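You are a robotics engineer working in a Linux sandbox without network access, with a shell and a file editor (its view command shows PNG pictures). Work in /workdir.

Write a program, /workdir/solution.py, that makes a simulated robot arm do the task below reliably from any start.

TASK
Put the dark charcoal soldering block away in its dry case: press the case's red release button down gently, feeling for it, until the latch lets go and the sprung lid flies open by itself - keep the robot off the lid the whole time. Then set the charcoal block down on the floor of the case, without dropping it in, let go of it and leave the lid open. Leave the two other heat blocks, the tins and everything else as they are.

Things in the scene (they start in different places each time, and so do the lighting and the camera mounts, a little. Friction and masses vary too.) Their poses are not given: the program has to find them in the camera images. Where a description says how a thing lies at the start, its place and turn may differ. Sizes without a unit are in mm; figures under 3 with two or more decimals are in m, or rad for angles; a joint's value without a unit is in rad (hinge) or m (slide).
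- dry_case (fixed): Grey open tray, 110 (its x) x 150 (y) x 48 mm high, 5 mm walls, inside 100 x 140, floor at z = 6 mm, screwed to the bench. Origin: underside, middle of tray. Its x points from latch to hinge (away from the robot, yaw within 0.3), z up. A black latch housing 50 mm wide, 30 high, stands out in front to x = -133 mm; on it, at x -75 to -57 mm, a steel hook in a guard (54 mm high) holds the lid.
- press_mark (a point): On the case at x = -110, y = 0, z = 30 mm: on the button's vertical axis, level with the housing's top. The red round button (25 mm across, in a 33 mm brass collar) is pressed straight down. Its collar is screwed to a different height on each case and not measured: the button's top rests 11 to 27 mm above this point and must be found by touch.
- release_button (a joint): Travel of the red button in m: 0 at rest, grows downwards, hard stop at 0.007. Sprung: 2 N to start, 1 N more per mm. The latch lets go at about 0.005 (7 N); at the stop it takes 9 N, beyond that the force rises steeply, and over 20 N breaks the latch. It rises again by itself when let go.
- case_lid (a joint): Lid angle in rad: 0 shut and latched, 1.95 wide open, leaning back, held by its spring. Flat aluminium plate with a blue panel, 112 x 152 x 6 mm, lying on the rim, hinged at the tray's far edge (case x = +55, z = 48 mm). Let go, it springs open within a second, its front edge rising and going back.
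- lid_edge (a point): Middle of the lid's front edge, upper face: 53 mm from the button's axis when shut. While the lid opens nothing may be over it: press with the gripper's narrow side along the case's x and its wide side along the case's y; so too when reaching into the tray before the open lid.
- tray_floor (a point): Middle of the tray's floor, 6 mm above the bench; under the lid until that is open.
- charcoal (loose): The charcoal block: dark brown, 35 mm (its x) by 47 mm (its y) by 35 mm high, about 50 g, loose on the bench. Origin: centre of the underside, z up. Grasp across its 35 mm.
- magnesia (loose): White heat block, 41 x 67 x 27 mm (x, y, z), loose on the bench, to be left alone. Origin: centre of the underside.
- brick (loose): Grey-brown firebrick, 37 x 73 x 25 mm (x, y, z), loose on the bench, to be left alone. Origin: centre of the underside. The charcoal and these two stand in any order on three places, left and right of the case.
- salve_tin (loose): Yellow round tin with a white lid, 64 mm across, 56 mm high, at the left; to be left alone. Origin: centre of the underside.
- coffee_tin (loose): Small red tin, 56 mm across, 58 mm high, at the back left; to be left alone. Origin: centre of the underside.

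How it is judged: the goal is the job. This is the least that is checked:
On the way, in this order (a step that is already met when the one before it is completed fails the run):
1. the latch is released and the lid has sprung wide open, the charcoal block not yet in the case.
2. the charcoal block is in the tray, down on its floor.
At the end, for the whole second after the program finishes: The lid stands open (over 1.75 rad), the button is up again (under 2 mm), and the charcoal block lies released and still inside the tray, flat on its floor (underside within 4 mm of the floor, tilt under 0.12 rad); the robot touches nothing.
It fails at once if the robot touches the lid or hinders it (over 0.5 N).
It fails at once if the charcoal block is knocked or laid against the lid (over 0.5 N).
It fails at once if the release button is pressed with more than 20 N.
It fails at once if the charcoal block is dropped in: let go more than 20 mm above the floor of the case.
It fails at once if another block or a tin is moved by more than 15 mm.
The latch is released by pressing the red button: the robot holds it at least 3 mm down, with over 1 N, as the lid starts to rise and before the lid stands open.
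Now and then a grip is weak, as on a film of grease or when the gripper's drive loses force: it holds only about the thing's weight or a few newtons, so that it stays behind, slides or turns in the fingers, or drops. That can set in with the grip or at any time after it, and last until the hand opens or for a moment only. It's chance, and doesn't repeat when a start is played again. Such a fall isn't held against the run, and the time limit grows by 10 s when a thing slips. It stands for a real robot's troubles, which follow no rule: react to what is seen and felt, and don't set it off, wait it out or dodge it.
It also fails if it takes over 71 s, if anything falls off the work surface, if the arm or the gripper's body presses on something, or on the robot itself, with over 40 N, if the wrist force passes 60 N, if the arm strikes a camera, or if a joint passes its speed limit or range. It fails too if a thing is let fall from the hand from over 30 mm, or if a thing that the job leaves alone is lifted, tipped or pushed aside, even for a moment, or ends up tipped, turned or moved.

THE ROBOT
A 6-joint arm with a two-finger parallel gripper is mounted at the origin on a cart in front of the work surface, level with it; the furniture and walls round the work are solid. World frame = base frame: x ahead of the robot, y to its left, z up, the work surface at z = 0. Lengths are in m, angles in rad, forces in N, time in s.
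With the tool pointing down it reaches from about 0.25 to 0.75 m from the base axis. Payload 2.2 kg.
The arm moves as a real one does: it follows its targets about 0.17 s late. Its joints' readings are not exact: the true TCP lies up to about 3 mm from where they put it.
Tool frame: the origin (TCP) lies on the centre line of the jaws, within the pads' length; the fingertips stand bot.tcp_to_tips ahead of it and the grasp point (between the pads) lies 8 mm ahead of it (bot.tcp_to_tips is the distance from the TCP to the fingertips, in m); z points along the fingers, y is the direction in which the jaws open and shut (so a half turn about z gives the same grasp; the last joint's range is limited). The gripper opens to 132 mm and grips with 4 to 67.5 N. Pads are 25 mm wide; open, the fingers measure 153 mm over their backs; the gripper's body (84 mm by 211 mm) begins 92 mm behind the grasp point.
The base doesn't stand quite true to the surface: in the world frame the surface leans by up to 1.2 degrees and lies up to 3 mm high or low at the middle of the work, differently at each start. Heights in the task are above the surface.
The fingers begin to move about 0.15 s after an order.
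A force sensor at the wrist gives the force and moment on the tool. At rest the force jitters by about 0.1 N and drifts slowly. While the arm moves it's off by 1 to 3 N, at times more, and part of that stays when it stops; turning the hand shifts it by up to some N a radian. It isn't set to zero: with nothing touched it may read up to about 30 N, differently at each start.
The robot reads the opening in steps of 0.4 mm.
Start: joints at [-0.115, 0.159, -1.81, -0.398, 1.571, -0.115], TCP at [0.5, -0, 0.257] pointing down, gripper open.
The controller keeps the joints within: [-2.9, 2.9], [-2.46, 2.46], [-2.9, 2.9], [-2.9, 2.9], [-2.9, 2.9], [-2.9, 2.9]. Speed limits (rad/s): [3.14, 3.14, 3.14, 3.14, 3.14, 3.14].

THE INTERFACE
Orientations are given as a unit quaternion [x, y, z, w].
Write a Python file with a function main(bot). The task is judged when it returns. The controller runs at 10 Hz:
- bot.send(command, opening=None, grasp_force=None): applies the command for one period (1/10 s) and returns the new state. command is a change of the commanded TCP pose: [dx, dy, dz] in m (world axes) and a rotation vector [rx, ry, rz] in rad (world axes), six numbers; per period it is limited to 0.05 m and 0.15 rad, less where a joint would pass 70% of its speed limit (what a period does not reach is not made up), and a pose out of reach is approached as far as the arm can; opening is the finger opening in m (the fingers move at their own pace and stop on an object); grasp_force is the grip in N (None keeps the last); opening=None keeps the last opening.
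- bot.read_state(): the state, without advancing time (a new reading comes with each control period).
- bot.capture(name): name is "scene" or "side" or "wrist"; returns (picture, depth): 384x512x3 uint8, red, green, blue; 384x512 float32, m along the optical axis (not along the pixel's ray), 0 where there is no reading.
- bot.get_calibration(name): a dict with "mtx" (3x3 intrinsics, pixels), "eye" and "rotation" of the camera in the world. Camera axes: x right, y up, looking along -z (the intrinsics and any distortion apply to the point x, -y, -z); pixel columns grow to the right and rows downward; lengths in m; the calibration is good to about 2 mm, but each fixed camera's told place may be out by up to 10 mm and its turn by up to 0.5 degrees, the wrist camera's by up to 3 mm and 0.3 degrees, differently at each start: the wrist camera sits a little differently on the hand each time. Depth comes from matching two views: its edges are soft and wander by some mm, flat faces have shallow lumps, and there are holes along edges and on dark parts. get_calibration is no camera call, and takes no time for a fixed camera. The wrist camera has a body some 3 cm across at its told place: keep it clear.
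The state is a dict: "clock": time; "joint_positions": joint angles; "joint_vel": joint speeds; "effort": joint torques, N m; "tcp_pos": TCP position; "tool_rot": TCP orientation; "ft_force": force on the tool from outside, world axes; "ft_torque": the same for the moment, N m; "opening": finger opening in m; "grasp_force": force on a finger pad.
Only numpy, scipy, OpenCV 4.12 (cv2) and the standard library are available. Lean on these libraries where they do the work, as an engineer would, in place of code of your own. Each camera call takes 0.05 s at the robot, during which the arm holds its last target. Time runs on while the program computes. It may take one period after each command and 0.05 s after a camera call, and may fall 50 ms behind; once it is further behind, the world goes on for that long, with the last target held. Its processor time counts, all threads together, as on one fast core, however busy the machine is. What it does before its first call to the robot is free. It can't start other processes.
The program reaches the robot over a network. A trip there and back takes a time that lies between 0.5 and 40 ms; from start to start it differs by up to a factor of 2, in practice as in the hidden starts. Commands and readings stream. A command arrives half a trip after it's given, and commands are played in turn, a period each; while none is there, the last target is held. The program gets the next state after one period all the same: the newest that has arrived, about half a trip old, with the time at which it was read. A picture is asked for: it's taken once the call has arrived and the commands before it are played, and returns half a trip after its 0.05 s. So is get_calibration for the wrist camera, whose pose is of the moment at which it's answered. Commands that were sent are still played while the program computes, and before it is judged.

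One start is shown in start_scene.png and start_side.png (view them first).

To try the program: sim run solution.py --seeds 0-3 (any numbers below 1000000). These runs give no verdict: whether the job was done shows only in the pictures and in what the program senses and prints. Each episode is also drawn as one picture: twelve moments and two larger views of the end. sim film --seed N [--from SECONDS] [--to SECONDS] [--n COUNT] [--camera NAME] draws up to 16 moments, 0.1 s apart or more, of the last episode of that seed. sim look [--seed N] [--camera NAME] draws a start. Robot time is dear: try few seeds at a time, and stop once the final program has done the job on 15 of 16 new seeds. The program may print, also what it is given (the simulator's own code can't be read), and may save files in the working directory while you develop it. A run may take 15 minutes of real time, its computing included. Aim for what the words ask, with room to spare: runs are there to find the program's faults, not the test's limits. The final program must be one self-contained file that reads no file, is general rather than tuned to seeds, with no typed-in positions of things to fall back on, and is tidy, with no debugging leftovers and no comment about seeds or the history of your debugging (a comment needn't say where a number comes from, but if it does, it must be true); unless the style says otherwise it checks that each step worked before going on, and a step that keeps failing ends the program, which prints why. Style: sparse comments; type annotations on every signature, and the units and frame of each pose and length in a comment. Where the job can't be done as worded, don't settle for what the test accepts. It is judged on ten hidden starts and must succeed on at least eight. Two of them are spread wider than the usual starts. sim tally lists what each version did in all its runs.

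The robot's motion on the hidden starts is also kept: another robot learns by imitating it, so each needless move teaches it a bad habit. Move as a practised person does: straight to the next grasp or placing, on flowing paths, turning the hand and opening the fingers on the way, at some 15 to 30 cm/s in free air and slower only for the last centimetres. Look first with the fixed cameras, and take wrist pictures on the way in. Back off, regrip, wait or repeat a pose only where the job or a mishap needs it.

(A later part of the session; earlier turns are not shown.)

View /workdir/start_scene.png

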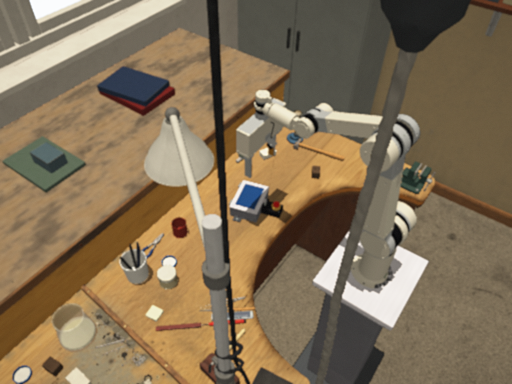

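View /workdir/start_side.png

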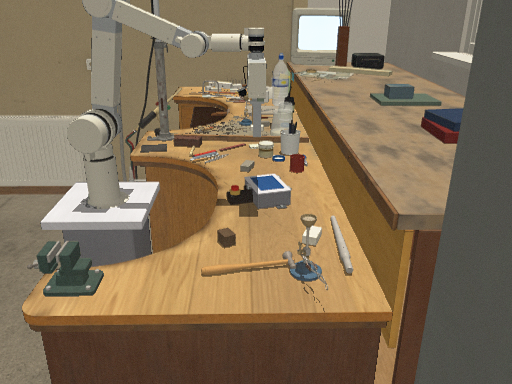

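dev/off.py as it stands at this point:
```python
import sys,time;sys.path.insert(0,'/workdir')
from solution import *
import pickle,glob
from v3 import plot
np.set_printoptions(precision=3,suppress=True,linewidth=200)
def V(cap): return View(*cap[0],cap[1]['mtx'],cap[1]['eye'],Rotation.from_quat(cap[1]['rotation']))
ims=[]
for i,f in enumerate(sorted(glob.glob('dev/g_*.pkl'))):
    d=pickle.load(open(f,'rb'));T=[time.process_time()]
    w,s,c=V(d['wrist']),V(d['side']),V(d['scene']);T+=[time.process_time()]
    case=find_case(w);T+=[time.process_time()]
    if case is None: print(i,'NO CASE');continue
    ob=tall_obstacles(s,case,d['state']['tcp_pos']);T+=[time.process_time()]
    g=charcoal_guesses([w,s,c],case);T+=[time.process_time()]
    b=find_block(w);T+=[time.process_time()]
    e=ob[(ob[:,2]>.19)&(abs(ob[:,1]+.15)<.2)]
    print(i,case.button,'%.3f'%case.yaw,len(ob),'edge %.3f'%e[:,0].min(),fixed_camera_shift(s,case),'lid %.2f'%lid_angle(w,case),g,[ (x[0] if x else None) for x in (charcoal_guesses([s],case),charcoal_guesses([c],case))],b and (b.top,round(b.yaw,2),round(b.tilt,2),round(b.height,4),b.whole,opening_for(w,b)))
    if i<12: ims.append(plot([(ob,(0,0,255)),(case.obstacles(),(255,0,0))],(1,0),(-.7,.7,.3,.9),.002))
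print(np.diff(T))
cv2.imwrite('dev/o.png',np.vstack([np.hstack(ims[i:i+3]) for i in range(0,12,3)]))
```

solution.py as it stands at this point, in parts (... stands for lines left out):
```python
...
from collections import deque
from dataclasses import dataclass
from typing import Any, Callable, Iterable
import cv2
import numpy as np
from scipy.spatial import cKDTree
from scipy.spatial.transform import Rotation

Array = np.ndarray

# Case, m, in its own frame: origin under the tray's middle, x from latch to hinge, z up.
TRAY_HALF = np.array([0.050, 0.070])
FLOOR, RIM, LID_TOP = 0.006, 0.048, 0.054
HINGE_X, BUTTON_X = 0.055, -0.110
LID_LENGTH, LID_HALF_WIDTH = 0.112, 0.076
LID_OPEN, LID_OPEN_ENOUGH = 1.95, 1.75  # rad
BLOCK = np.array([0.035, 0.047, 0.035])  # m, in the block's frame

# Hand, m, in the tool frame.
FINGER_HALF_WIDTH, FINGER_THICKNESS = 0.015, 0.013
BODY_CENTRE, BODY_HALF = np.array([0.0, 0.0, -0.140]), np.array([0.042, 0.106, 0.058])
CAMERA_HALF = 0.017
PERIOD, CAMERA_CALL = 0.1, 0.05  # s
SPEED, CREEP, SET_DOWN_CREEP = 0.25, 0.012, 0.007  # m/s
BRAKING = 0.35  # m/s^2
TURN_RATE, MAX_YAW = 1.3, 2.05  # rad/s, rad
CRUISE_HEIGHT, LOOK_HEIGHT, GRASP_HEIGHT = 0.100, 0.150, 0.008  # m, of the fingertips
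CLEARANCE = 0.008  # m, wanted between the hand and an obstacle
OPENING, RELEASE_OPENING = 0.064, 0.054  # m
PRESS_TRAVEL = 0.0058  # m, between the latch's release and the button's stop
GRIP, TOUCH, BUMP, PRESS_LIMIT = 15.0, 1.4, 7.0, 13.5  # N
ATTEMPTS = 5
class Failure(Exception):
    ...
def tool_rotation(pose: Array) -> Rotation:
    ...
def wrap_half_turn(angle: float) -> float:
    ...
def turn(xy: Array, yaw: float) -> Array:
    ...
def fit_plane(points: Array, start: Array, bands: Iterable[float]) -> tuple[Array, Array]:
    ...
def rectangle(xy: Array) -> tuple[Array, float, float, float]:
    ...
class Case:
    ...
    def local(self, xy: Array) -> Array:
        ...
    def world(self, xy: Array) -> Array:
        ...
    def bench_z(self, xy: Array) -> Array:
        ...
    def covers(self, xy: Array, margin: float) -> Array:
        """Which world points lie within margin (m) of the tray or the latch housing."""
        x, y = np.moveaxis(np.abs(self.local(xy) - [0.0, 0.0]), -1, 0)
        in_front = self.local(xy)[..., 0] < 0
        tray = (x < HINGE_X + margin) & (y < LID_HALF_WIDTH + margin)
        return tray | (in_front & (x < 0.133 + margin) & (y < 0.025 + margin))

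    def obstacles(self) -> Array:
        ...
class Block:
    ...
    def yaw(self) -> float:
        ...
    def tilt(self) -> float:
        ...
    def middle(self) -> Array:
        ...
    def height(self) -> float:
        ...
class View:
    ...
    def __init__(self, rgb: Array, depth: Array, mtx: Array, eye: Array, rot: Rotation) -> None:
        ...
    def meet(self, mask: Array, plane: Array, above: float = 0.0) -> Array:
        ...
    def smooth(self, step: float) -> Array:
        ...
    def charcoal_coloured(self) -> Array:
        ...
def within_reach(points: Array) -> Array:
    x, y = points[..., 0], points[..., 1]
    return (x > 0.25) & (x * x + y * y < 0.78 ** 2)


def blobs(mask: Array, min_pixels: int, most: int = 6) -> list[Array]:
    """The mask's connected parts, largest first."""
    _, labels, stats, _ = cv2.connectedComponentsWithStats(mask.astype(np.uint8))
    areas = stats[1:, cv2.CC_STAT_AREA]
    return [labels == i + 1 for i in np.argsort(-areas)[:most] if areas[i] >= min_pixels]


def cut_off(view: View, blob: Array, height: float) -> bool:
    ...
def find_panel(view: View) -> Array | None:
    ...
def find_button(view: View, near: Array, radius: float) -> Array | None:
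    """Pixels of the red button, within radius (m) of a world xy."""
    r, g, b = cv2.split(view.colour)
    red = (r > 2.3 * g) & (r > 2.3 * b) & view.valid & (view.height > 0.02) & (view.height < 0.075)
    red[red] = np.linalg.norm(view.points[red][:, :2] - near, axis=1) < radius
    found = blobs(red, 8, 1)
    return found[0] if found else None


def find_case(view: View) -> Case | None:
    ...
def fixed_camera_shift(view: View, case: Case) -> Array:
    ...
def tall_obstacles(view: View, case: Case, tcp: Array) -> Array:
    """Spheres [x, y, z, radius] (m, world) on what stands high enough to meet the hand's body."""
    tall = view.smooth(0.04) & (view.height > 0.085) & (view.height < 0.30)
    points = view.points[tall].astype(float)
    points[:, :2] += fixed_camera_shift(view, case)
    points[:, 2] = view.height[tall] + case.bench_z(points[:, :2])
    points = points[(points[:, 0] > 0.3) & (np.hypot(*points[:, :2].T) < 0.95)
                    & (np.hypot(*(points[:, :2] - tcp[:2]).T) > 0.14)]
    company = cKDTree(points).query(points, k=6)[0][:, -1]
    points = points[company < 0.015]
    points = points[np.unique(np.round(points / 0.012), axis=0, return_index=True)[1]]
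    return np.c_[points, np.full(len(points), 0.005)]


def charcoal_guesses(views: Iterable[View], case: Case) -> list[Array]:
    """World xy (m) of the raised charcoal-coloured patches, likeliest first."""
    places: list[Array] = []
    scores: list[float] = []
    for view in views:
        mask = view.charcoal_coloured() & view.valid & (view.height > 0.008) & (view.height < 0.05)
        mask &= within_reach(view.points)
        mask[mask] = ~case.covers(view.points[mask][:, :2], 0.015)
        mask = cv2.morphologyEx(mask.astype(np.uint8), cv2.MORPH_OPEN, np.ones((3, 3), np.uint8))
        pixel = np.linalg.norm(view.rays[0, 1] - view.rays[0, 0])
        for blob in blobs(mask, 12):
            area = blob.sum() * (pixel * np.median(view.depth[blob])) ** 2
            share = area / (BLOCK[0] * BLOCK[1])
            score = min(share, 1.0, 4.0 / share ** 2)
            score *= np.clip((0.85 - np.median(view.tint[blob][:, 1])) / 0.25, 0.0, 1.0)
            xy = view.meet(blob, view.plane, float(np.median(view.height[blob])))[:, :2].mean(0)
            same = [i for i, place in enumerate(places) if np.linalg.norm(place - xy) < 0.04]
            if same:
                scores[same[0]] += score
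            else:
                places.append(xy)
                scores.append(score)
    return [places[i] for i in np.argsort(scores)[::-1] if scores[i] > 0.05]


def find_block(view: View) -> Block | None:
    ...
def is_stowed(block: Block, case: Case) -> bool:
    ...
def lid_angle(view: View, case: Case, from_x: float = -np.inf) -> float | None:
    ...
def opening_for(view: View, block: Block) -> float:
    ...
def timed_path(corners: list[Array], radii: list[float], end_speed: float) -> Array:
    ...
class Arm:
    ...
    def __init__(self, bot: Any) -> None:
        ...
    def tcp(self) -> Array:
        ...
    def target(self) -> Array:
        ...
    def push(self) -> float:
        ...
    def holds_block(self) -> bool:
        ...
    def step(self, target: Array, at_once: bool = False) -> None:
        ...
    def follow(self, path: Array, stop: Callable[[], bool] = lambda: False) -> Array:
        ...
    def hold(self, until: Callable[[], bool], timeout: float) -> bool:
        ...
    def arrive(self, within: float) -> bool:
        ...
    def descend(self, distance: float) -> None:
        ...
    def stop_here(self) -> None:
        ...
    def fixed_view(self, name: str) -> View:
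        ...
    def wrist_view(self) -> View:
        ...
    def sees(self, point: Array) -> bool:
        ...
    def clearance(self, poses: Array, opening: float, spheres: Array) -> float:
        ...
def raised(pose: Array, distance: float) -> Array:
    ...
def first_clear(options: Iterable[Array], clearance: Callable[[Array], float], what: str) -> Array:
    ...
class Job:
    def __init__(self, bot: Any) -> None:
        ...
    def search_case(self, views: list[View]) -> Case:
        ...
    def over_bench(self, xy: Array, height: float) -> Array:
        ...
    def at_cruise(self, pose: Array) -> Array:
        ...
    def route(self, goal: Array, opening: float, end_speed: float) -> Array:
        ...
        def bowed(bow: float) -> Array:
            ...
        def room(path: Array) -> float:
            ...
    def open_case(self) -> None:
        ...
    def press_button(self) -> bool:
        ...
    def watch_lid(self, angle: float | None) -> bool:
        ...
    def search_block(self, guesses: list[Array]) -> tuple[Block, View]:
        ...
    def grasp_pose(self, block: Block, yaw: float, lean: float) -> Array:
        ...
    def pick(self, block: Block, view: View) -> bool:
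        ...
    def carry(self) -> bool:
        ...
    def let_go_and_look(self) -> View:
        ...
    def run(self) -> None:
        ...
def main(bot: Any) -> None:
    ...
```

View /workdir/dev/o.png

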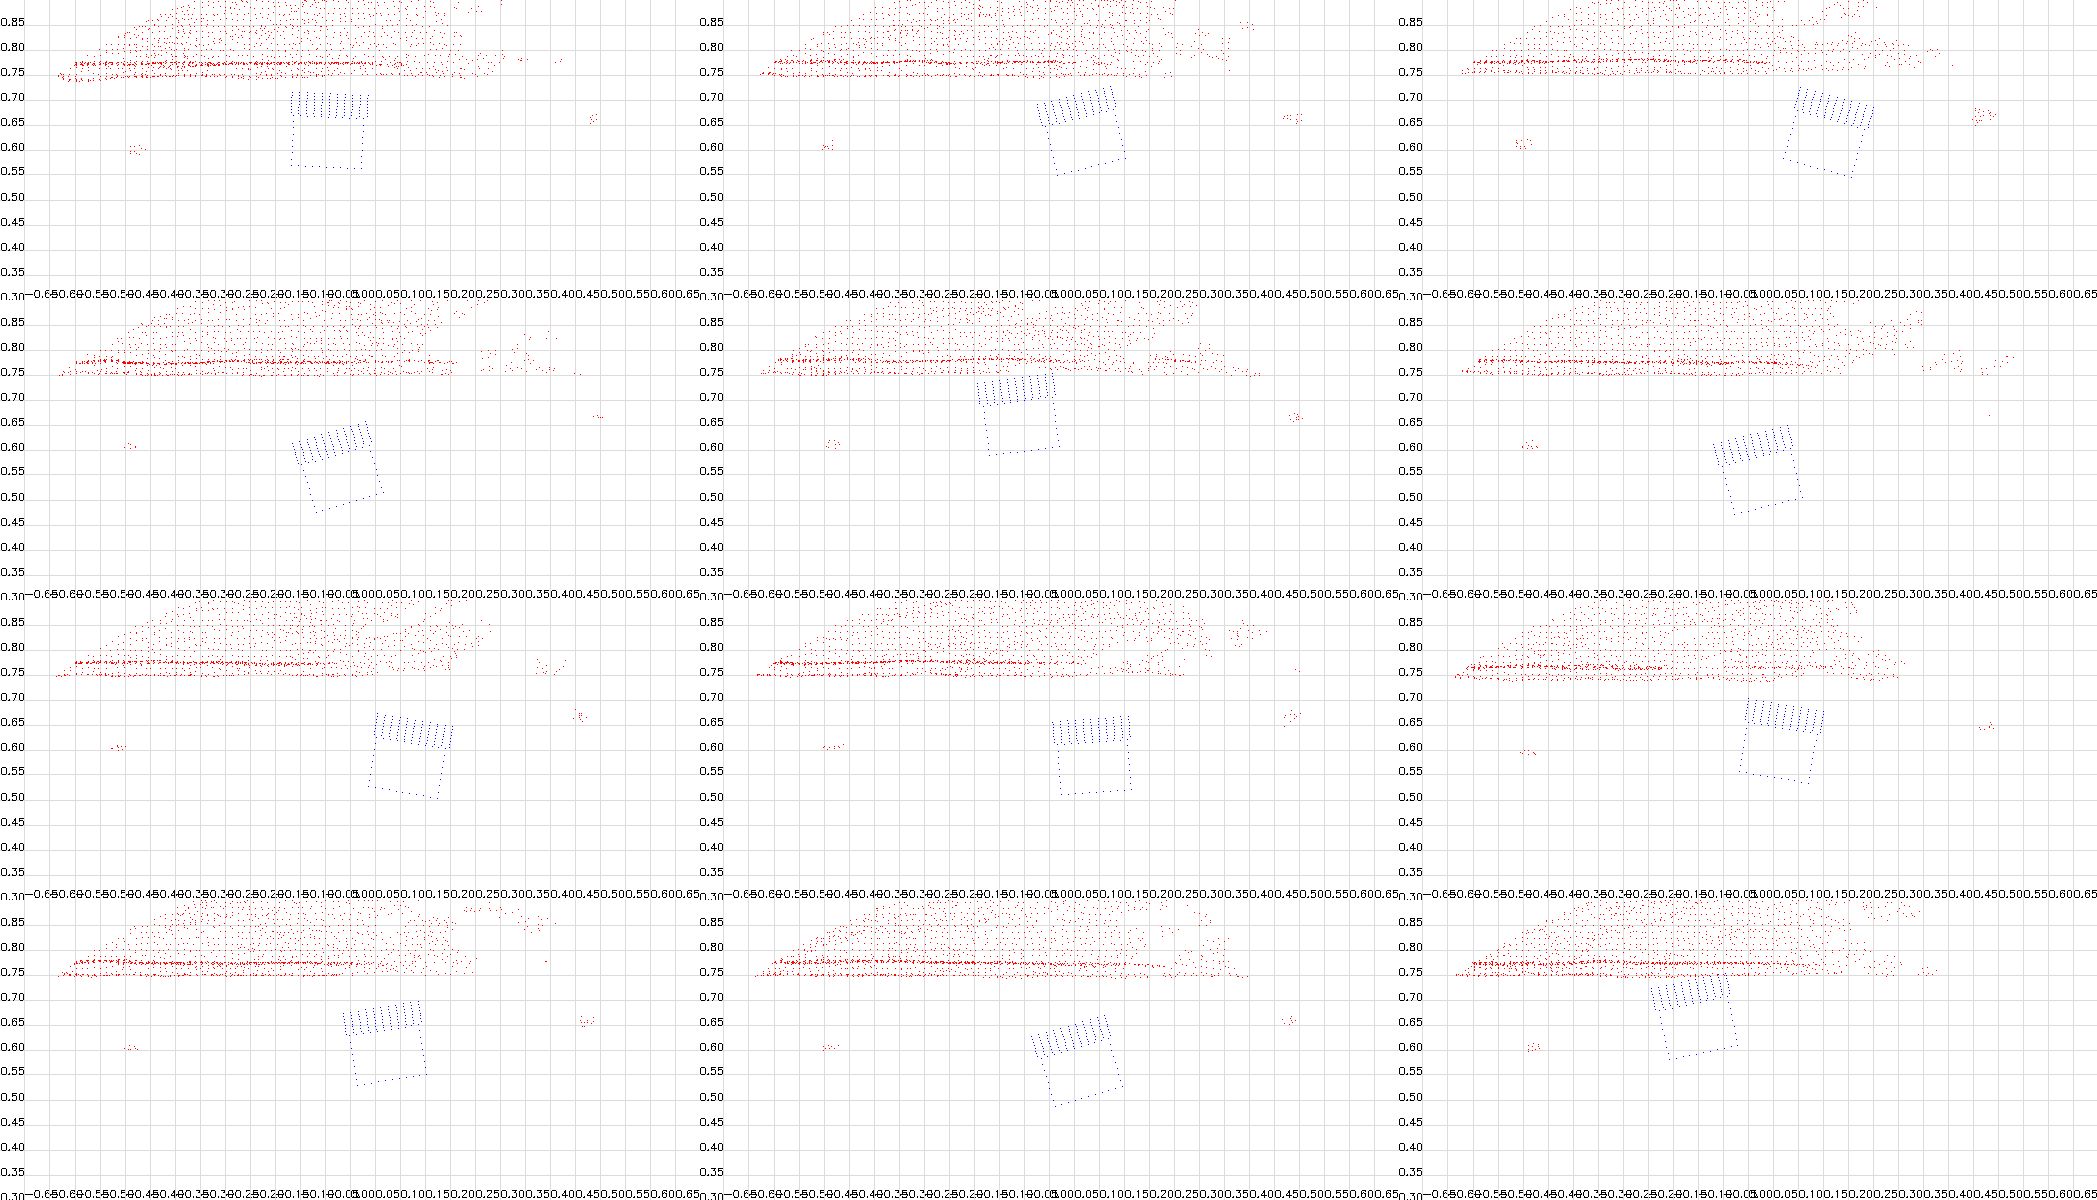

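```bash
cd /workdir; cat > dev/z.py <<'E'
import sys,time;sys.path.insert(0,'/workdir')
from solution import *
import pickle,glob
def V(cap): return View(*cap[0],cap[1]['mtx'],cap[1]['eye'],Rotation.from_quat(cap[1]['rotation']))
F=sorted(glob.glob('dev/g_*.pkl'));cols=[]
cm=lambda a,lo,hi:cv2.applyColorMap(np.clip((a-lo)/(hi-lo)*255,0,255).astype(np.uint8),cv2.COLORMAP_TURBO)
for i in(0,1,4,5,9,13,14,21):
    d=pickle.load(open(F[i],'rb'));w=V(d['wrist']);m=w.charcoal_coloured()
    b=blobs(m&w.valid&(w.height>.018)&(w.depth>.3),300)[0];r,c=np.argwhere(b).mean(0).astype(int)
    r=max(r,40);c=min(max(c,40),472);s=np.s_[r-40:r+40,c-40:c+40]
    cols.append(np.vstack([cv2.convertScaleAbs(d['wrist'][0][0][...,::-1],alpha=1.6)[s],cm(np.where(w.valid,w.height,-1),0,.04)[s],cm(m*1.,0,1)[s],cm(w.tint[...,2]/w.tint[...,1],.9,1.4)[s]]))
cv2.imwrite('dev/o.png',cv2.resize(np.hstack(cols),None,fx=3,fy=3,interpolation=0))
E
python3 dev/z.py
```

View /workdir/dev/o.png

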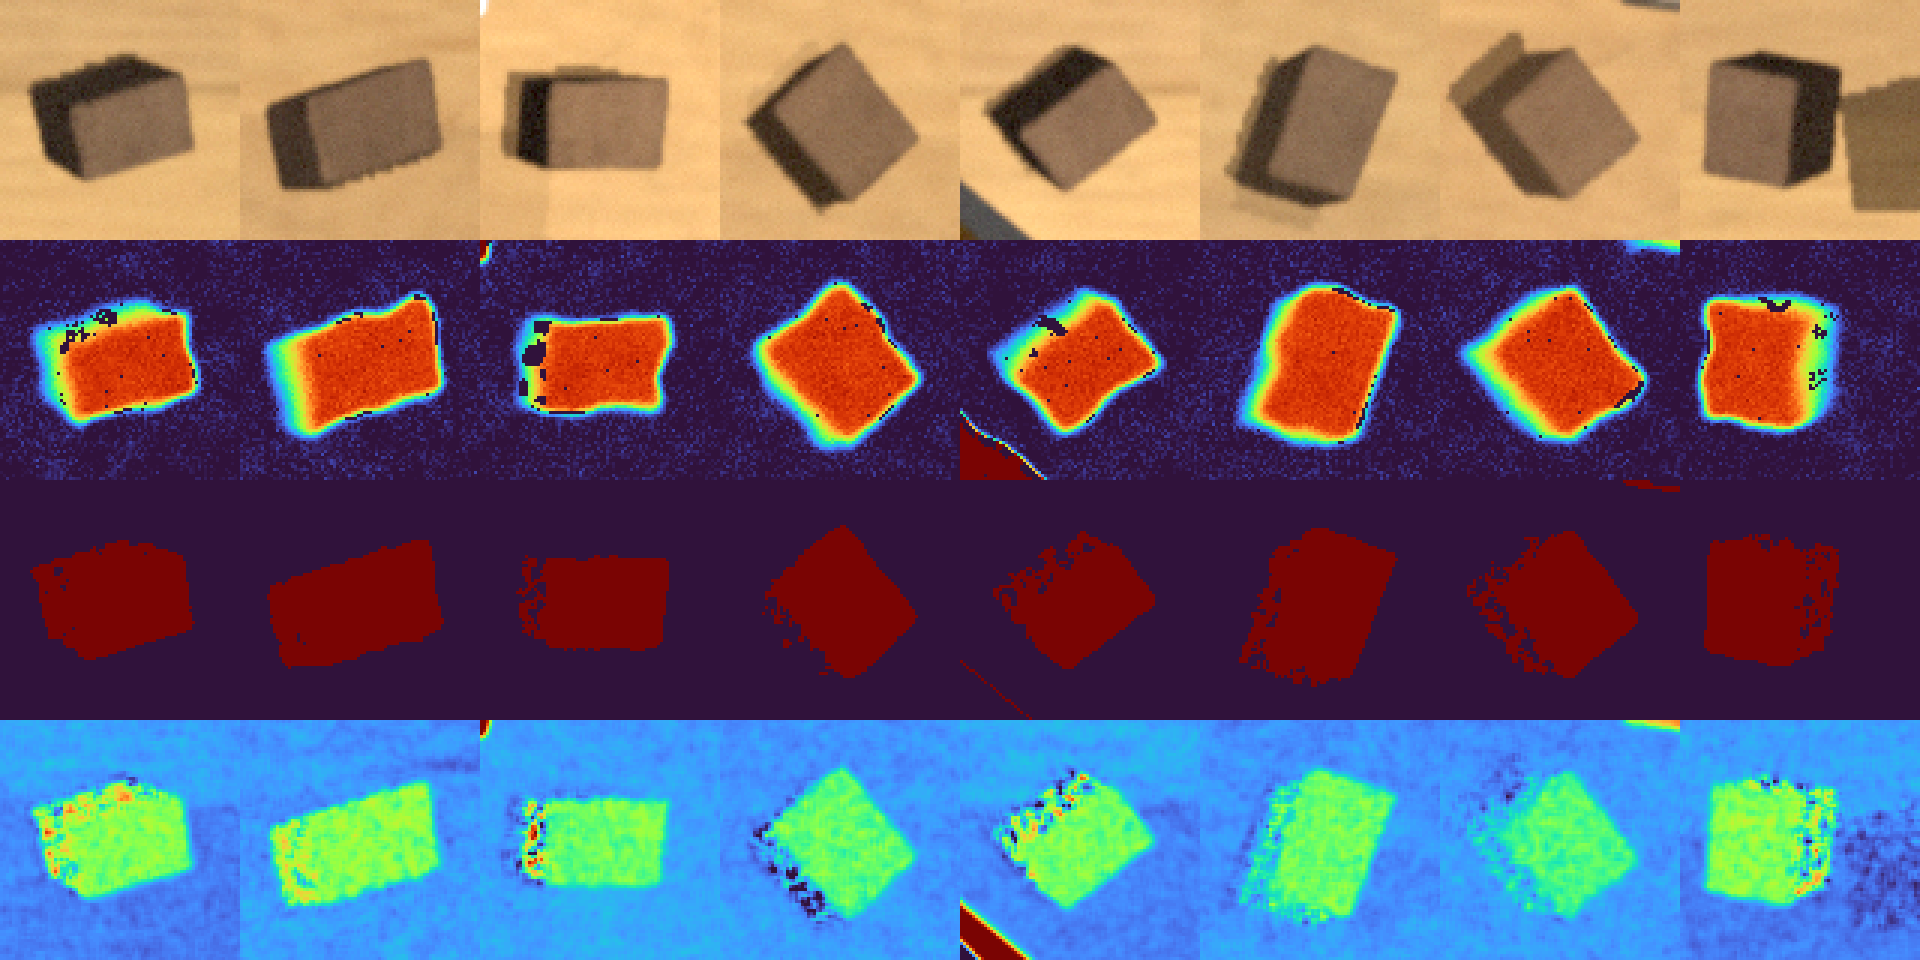

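```bash
cd /workdir; cat > dev/z.py <<'E'
import sys,time;sys.path.insert(0,'/workdir')
from solution import *
import pickle,glob
def V(cap): return View(*cap[0],cap[1]['mtx'],cap[1]['eye'],Rotation.from_quat(cap[1]['rotation']))
F=sorted(glob.glob('dev/g_*.pkl'))
for i in(0,1,4,5,9,13,14,21):
    d=pickle.load(open(F[i],'rb'));view=V(d['wrist'])
    mask = view.charcoal_coloured() & view.valid & (view.height > 0.018) & (view.depth > 0.14)
    mask = cv2.morphologyEx(mask.astype(np.uint8), cv2.MORPH_OPEN, np.ones((2, 2), np.uint8))
    for blob in blobs(mask, 300, 3):
        points = view.points[blob]
        plane, face = fit_plane(points, points[:, 2] >= np.median(points[:, 2]),(0.003, 0.002, 0.002, 0.0025))
        print(i,blob.sum(),(blob&~view.valid).sum(),plane.round(3),face.sum(),rectangle(view.meet(blob,plane)[face][:,:2]))
E
python3 dev/z.py
```

```text
0 1228 27 [ 0.761  0.724 -0.14 ] 186 (array([ 0.45981851, -0.26129138]), 0.04158302307128906, 0.05022370147705078, np.float64(1.0524799977977972))
1 1521 24 [0.119 1.06  0.212] 151 (array([ 0.60621497, -0.24469336]), 0.032865642547607425, 0.033339313507080075, np.float64(1.5678818964559684))
4 1148 8 [ 0.253  0.534 -0.012] 300 (array([ 0.54073206, -0.18882405]), 0.03444270706176758, 0.0519019775390625, np.float64(-0.06151489328114046))
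5 1388 13 [-0.804  1.421  0.768] 128 (array([ 0.61342932, -0.17083278]), 0.018836099624633788, 0.05308716583251953, np.float64(-0.7903075677089548))
9 1129 20 [ 0.599  0.717 -0.104] 160 (array([ 0.4650856 , -0.20093066]), 0.02294822883605957, 0.04695254135131836, np.float64(0.8449879906846252))
13 1611 15 [-0.064  1.043  0.268] 226 (array([ 0.62630048, -0.18650912]), 0.02300192642211914, 0.05249784088134766, np.float64(-1.151960083341267))
14 1394 22 [-0.345  0.973  0.461] 192 (array([ 0.57217688, -0.2334631 ]), 0.019336679458618163, 0.05315462875366211, np.float64(-0.9651381677392314))
21 1311 10 [ 0.042 -0.581  0.168] 281 (array([0.47993237, 0.26662277]), 0.03069099807739258, 0.047139923095703126, np.float64(-1.4269293852973464))
```

```bash
cd /workdir; python3 - <<'E'
s=open('solution.py').read()
def rep(a,b):
    global s
    assert s.count(a)==1,a
    s=s.replace(a,b)
rep("""    mask = cv2.morphologyEx(mask.astype(np.uint8), cv2.MORPH_OPEN, np.ones((2, 2), np.uint8))
    for blob in blobs(mask, 300, 3):""","""    for blob in blobs(mask, 300, 3):""")
rep("""    areas = stats""","""    areas = stats""")
rep("""        mask = cv2.morphologyEx(mask.astype(np.uint8), cv2.MORPH_OPEN, np.ones((3, 3), np.uint8))
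""","")
rep('''    """The mask's connected parts, largest first."""
    _, labels, stats, _ = cv2.connectedComponentsWithStats(mask.astype(np.uint8))''','''    """The mask's connected parts, largest first, without their thin threads."""
    solid = cv2.morphologyEx(mask.astype(np.uint8), cv2.MORPH_OPEN, np.ones((3, 3), np.uint8))
    _, labels, stats, _ = cv2.connectedComponentsWithStats(solid)''')
rep("(x * x + y * y < 0.78 ** 2)","(np.abs(y) < 0.5) & (x * x + y * y < 0.78 ** 2)")
rep("""    points = points[company < 0.015]
""","""    points = points[company < 0.022]
    away = (points - view.eye) * [1, 1, 0]
    hidden_backs = points + 0.025 * away / np.linalg.norm(away, axis=1, keepdims=True)
    points = np.vstack([points, hidden_backs])
""")
rep("""        x, y = np.moveaxis(np.abs(self.local(xy) - [0.0, 0.0]), -1, 0)
        in_front = self.local(xy)[..., 0] < 0
        tray = (x < HINGE_X + margin) & (y < LID_HALF_WIDTH + margin)
        return tray | (in_front & (x < 0.133 + margin) & (y < 0.025 + margin))""","""        x, y = self.local(xy).T
        tray = (np.abs(x) < HINGE_X + margin) & (np.abs(y) < LID_HALF_WIDTH + margin)
        housing = (x < 0) & (x > HOUSING_X - margin) & (np.abs(y) < HOUSING_HALF_WIDTH + margin)
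        return tray | housing""")
rep("HINGE_X, BUTTON_X = 0.055, -0.110\n","HINGE_X, BUTTON_X, HOUSING_X, HOUSING_HALF_WIDTH = 0.055, -0.110, -0.133, 0.025\n")
open('solution.py','w').write(s)
E
OMP_NUM_THREADS=1 python3 dev/off.py | sed 's/array//g'
```

```text
0 [ 0.506 -0.05   0.048] 0.051 2144 edge 0.741 [-0.003  0.013] lid 0.11 [([ 0.467, -0.25 ])] [([ 0.47 , -0.259]), ([ 0.47 , -0.255])] (([ 0.466, -0.254,  0.03 ]), 0.23, 0.03, -0.001, True, 0.064)
1 [0.509 0.1   0.048] -0.248 1995 edge 0.744 [0.002 0.005] lid 0.10 [([ 0.605, -0.232])] [([ 0.603, -0.249]), ([ 0.595, -0.218])] (([ 0.606, -0.236,  0.034]), 0.33, 0.02, -0.0012, True, 0.064)
2 [0.506 0.123 0.057] 0.269 1744 edge 0.750 [0. 0.] lid 0.10 [([ 0.578, -0.342]), ([ 0.571, -0.296]), ([ 0.603, -0.204])] [([ 0.578, -0.342]), ([ 0.58 , -0.305])] None
3 [0.436 0.016 0.056] -0.289 1993 edge 0.748 [0.006 0.006] lid 0.10 [([0.51 , 0.341])] [([0.51 , 0.341]), None] None
4 [ 0.538 -0.042  0.048] -0.129 2029 edge 0.739 [0. 0.] lid 0.10 [([ 0.542, -0.179])] [([ 0.531, -0.196]), ([ 0.542, -0.177])] (([ 0.541, -0.178,  0.031]), 0.06, 0.03, -0.0012, True, 0.064)
5 [0.43  0.056 0.057] -0.248 1764 edge 0.749 [0.01 0.02] lid 0.10 [([ 0.617, -0.166]), ([0.412, 0.012])] [([ 0.6  , -0.192]), ([ 0.609, -0.168])] (([ 0.617, -0.166,  0.036]), -0.83, 0.01, -0.0008, True, 0.064)
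6 [0.456 0.096 0.051] 0.170 1786 edge 0.746 [0. 0.] lid 0.10 [([ 0.417, -0.305]), ([ 0.421, -0.346])] [([ 0.421, -0.346]), ([ 0.43 , -0.332])] None
7 [0.456 0.099 0.061] -0.075 2020 edge 0.745 [-0.006  0.003] lid 0.10 [([ 0.588, -0.245])] [([ 0.593, -0.244]), ([ 0.596, -0.237])] (([ 0.588, -0.245,  0.039]), -0.75, 0.02, -0.0008, True, 0.064)
8 [0.486 0.043 0.056] 0.167 1831 edge 0.737 [0. 0.] lid 0.10 [([0.493, 0.321])] [([0.493, 0.321]), None] None
9 [0.481 0.094 0.047] -0.161 2059 edge 0.746 [0.009 0.005] lid 0.10 [([ 0.468, -0.196])] [([ 0.457, -0.209]), ([ 0.448, -0.189])] (([ 0.467, -0.197,  0.035]), 0.7, 0.02, -0.0007, True, 0.064)
10 [0.449 0.096 0.037] -0.284 2259 edge 0.739 [0. 0.] lid 0.11 [([0.398, 0.359])] [([0.398, 0.359]), None] None
11 [ 0.536 -0.076  0.053] -0.210 2158 edge 0.743 [0.002 0.013] lid 0.10 [([ 0.411, -0.236])] [([ 0.403, -0.251]), ([ 0.401, -0.235])] (([ 0.409, -0.24 ,  0.034]), -1.25, 0.0, -0.0008, True, 0.064)
12 [0.532 0.035 0.055] -0.194 1917 edge 0.731 [0. 0.] lid 0.11 [([ 0.515, -0.184])] [([ 0.498, -0.194]), ([ 0.512, -0.19 ])] (([ 0.515, -0.186,  0.038]), -0.39, 0.01, -0.0007, True, 0.064)
13 [0.424 0.097 0.055] -0.145 1692 edge 0.742 [0. 0.] lid 0.10 [([ 0.63 , -0.182])] [([ 0.609, -0.187]), ([ 0.617, -0.185])] (([ 0.63 , -0.183,  0.036]), 1.32, 0.02, -0.001, True, 0.064)
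14 [0.451 0.04  0.054] 0.217 1893 edge 0.748 [0.009 0.012] lid 0.10 [([ 0.575, -0.229])] [([ 0.571, -0.238]), ([ 0.574, -0.206])] (([ 0.574, -0.23 ,  0.037]), -0.83, 0.03, -0.0012, True, 0.064)
15 [0.464 0.194 0.056] -0.272 1780 edge 0.745 [ 0.005 -0.003] lid 0.11 [([ 0.428, -0.245])] [([ 0.424, -0.253]), ([ 0.417, -0.252])] (([ 0.427, -0.245,  0.028]), -1.14, 0.01, -0.0005, True, 0.064)
16 [ 0.494 -0.079  0.06 ] -0.089 2092 edge 0.741 [-0.001  0.016] lid 0.11 [([ 0.505, -0.291])] [([ 0.507, -0.311]), ([ 0.505, -0.288])] None
17 [ 0.505 -0.08   0.053] -0.082 1820 edge 0.746 [0.012 0.009] lid 0.10 [([0.448, 0.226])] [([0.429, 0.228]), ([0.446, 0.24 ])] (([0.445, 0.227, 0.043]), -0.88, 0.03, -0.0015, False, 0.064)
18 [0.483 0.051 0.059] -0.254 2041 edge 0.744 [ 0.01  -0.007] lid 0.10 [([ 0.432, -0.296])] [([ 0.423, -0.307]), ([ 0.422, -0.299])] (([ 0.429, -0.304,  0.038]), 0.9, 0.03, -0.0014, False, 0.064)
19 [0.51  0.122 0.055] -0.268 2064 edge 0.737 [0. 0.] lid 0.11 [([0.445, 0.38 ])] [([0.445, 0.38 ]), None] None
20 [0.491 0.062 0.045] 0.014 1947 edge 0.741 [0.006 0.016] lid 0.11 [([0.416, 0.359])] [([0.416, 0.359]), None] None
21 [0.489 0.074 0.052] -0.247 1811 edge 0.749 [0.009 0.008] lid 0.10 [([0.48 , 0.258])] [([0.474, 0.263]), None] (([0.48 , 0.26 , 0.037]), 1.4, 0.01, -0.001, True, 0.064)
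22 [0.482 0.002 0.051] -0.233 2033 edge 0.745 [0.013 0.019] lid 0.10 [([0.478, 0.354])] [([0.478, 0.354]), None] None
23 [ 0.484 -0.009  0.054] 0.094 1936 edge 0.740 [0. 0.] lid 0.10 [([0.544, 0.27 ])] [([0.54 , 0.276]), None] None
[0.06  0.02  0.05  0.034 0.012]
```

```bash
cd /workdir; sed -i 's/red = (r > 2.3 \* g) & (r > 2.3 \* b) & view.valid & (view.height > 0.02) & (view.height < 0.075)/red = (r > 1.9 * g) \& (r > 1.9 * b) \& view.valid \& (view.height > 0.01) \& (view.height < 0.075)/' solution.py; OMP_NUM_THREADS=1 python3 dev/off.py | sed 's/array//g' | cut -c1-75
cat > dev/tail.py <<'E'

import pickle as _pk, time as _t, sys as _s
_main=main
class _P:
    def __init__(s,b): s.b=b;s.tcp_to_tips=b.tcp_to_tips;s.log=[];s.pics=[]
    def __getattr__(s,n): return getattr(s.b,n)
    def send(s,c,o=None,g=None):
        st=s.b.send(c,o,g);f=_s._getframe(1);pose=f.f_locals.get('pose');n=[]
        while f and f.f_code.co_name!='run': n.append(f.f_code.co_name);f=f.f_back
        s.log.append((st,pose,o,'<'.join(n[1:4])));return st
    def capture(s,n):
        r=s.b.capture(n);s.pics.append((n,s.b.read_state(),r));return r
_fb=find_block
def find_block(v):
    b=_fb(v);print('  block',b and (b.top.round(4),'yaw %.2f tilt %.3f h %.4f'%(b.yaw,b.tilt,b.height),b.whole));return b
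_la=lid_angle
def lid_angle(*a):
    r=_la(*a);print('  lid',r and round(r,2));return r
_fc=first_clear
def first_clear(o,c,w):
    L=[]
    def cc(x): r=c(x);L.append(round(r*1000));return r
    try: return _fc(o,cc,w)
    finally: print('  clear',w,L)
def main(bot):
    p=_P(bot);name='/workdir/dev/r_%d.pkl'%(_t.time()*1000%1e9)
    try:
        j=Job(p);print('  case',j.case.button.round(3),round(j.case.yaw,2),[g.round(3) for g in j.guesses]);j.run()
    except Failure as f: print('STOPPED',f)
    finally: print(name);_pk.dump((p.log,p.pics),open(name,'wb'))
E
cat > dev/go.sh <<'E'
cd /workdir; cat solution.py $2 dev/tail.py > dev/dbg.py; sim run dev/dbg.py --seeds $1
E
cat > dev/lg.py <<'E'
import pickle,sys,numpy as np,cv2
log,pics=pickle.load(open(sys.argv[1],'rb'));f0=log[0][0]['ft_force'];prev=None
np.set_printoptions(precision=1,suppress=True,floatmode='fixed')
for st,pose,o,n in log:
    v=0 if prev is None else np.linalg.norm(st['tcp_pos']-prev['tcp_pos'])/(st['clock']-prev['clock']);prev=st
    print('%.2f'%st['clock'],st['tcp_pos']*1e3,'cz %.1f yaw %.2f v %3.0f'%(pose[2]*1e3,pose[3],v*1e3),st['ft_force']-f0,'%.1f %.1f'%(st['opening']*1e3,st['grasp_force']),n)
w=[cv2.putText(cv2.resize(p[2][0][...,::-1],None,fx=.7,fy=.7),'%.2f'%p[1]['clock'],(5,260),0,.6,(255,255,255)) for p in pics if p[0]=='wrist']
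w+=[w[0]*0]*(-len(w)%5);cv2.imwrite('dev/o.png',np.vstack([np.hstack(w[i:i+5]) for i in range(0,len(w),5)]))
E
sh dev/go.sh 0-1
```

```text
0 [ 0.506 -0.05   0.048] 0.051 2069 edge 0.743 [-0.002  0.013] lid 0.11 [([
1 [0.509 0.101 0.048] -0.248 2010 edge 0.744 [0.001 0.007] lid 0.10 [([ 0.6
2 [0.506 0.123 0.057] 0.269 1744 edge 0.750 [0. 0.] lid 0.10 [([ 0.578, -0.
3 [0.436 0.017 0.056] -0.289 2003 edge 0.747 [0.006 0.007] lid 0.10 [([0.51
4 [ 0.538 -0.042  0.048] -0.129 2029 edge 0.739 [0. 0.] lid 0.10 [([ 0.542,
5 [0.43  0.056 0.057] -0.248 1764 edge 0.748 [0.01 0.02] lid 0.10 [([ 0.617
6 [0.457 0.097 0.051] 0.170 1786 edge 0.746 [0. 0.] lid 0.10 [([ 0.417, -0.
7 [0.456 0.099 0.061] -0.075 2013 edge 0.745 [-0.005  0.007] lid 0.10 [([ 0
8 [0.486 0.043 0.056] 0.167 1831 edge 0.737 [0. 0.] lid 0.10 [([0.493, 0.32
9 [0.481 0.094 0.047] -0.161 2075 edge 0.746 [0.009 0.008] lid 0.10 [([ 0.4
10 [0.45  0.096 0.037] -0.284 2236 edge 0.745 [0.006 0.016] lid 0.11 [([0.3
11 [ 0.536 -0.076  0.053] -0.210 2104 edge 0.744 [0.004 0.016] lid 0.10 [([
12 [0.532 0.035 0.055] -0.194 1917 edge 0.731 [0. 0.] lid 0.11 [([ 0.515, -
13 [0.425 0.097 0.055] -0.145 1692 edge 0.742 [0. 0.] lid 0.10 [([ 0.63 , -
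14 [0.451 0.04  0.054] 0.217 1889 edge 0.749 [0.009 0.012] lid 0.11 [([ 0.5
15 [0.463 0.193 0.056] -0.272 1848 edge 0.742 [0.003 0.003] lid 0.11 [([ 0.
16 [ 0.494 -0.079  0.06 ] -0.089 2091 edge 0.741 [-0.001  0.016] lid 0.11 [
17 [ 0.505 -0.08   0.053] -0.082 1808 edge 0.745 [0.011 0.009] lid 0.10 [([
18 [0.483 0.051 0.059] -0.254 2096 edge 0.743 [ 0.008 -0.002] lid 0.10 [([ 
19 [0.509 0.121 0.055] -0.268 2064 edge 0.737 [0. 0.] lid 0.11 [([0.445, 0.
20 [0.491 0.062 0.045] 0.014 1973 edge 0.740 [0.005 0.017] lid 0.11 [([0.41
21 [0.489 0.074 0.052] -0.247 1776 edge 0.748 [0.007 0.007] lid 0.10 [([0.4
22 [0.482 0.002 0.051] -0.233 2034 edge 0.745 [0.013 0.02 ] lid 0.10 [([0.4
23 [ 0.485 -0.009  0.054] 0.094 1936 edge 0.740 [0. 0.] lid 0.10 [([0.544, 
[0.066 0.026 0.061 0.041 0.015]
seed 0: stopped at 4.60 s: the program stopped with an error, or used up its computing time (4.6 s)
  peaks (forces smoothed over 0.04 s; joint_speed as a share of its limit): {'wrist_N': 9.47, 'joint_speed': 0.28}
  printed:
    Traceback (most recent call last):
      File "/workdir/dev/dbg.py", line 745, in main
        j=Job(p);print('  case',j.case.button.round(3),round(j.case.yaw,2),[g.round(3) for g in j.guesses]);j.run()
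                                                                                                            ~~~~~^^
      File "/workdir/dev/dbg.py", line 694, in run
        if not self.pick(block, view):
               ~~~~~~~~~^^^^^^^^^^^^^
      File "/workdir/dev/dbg.py", line 621, in pick
        goal = first_clear(
      File "/workdir/dev/dbg.py", line 740, in first_clear
        try: return _fc(o,cc,w)
                    ~~~^^^^^^^^
      File "/workdir/dev/dbg.py", line 478, in first_clear
        room = clearance(option)
      File "/workdir/dev/dbg.py", line 739, in cc
        def cc(x): r=c(x);L.append(round(r*1000));return r
                                   ~~~~~^^^^^^^^
    OverflowError: cannot convert float infinity to integer
      case [0.436 0.017 0.056] -0.29 [array([0.508, 0.344])]
      block None
      lid 0.6
      lid None
    lid open at 3.2 s
      clear on its way [39]
      block (array([0.5103, 0.3409, 0.0441]), 'yaw -1.25 tilt 0.020 h -0.0009', True)
      clear at the block []
    /workdir/dev/r_218254277.pkl
seed 1: ran (14.28 s, 0.06 s of it while the program computed)
  peaks (forces smoothed over 0.04 s; joint_speed as a share of its limit): {'wrist_N': 10.02, 'joint_speed': 0.34}
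  printed:
      case [0.506 0.123 0.056] 0.27 [array([ 0.578, -0.3  ]), array([ 0.578, -0.341])]
      block None
      lid 0.14
      lid None
    lid open at 3.5 s
      clear on its way [40]
      block (array([ 0.576 , -0.3195,  0.0348]), 'yaw 0.88 tilt 0.013 h -0.0009', True)
      clear at the block [24]
      clear on its way [24]
      block (array([ 0.5788, -0.3222,  0.0349]), 'yaw 0.86 tilt 0.015 h -0.0009', True)
      clear in the tray [22]
      clear on its way [22]
      block (array([0.6045, 0.1056, 0.1236]), 'yaw -1.42 tilt 0.014 h 0.0883', False)
      block (array([0.6088, 0.154 , 0.0389]), 'yaw -1.32 tilt 0.015 h 0.0025', True)
      block (array([0.6086, 0.1543, 0.0387]), 'yaw -1.30 tilt 0.009 h 0.0038', True)
      lid 1.92
    the block lies in the open case at 13.0 s
    /workdir/dev/r_218254181.pkl
seed 0 drawn, picture: /workdir/pics/film_27_0.png
seed 1 drawn, picture: /workdir/pics/film_27_1.png
2 run
```

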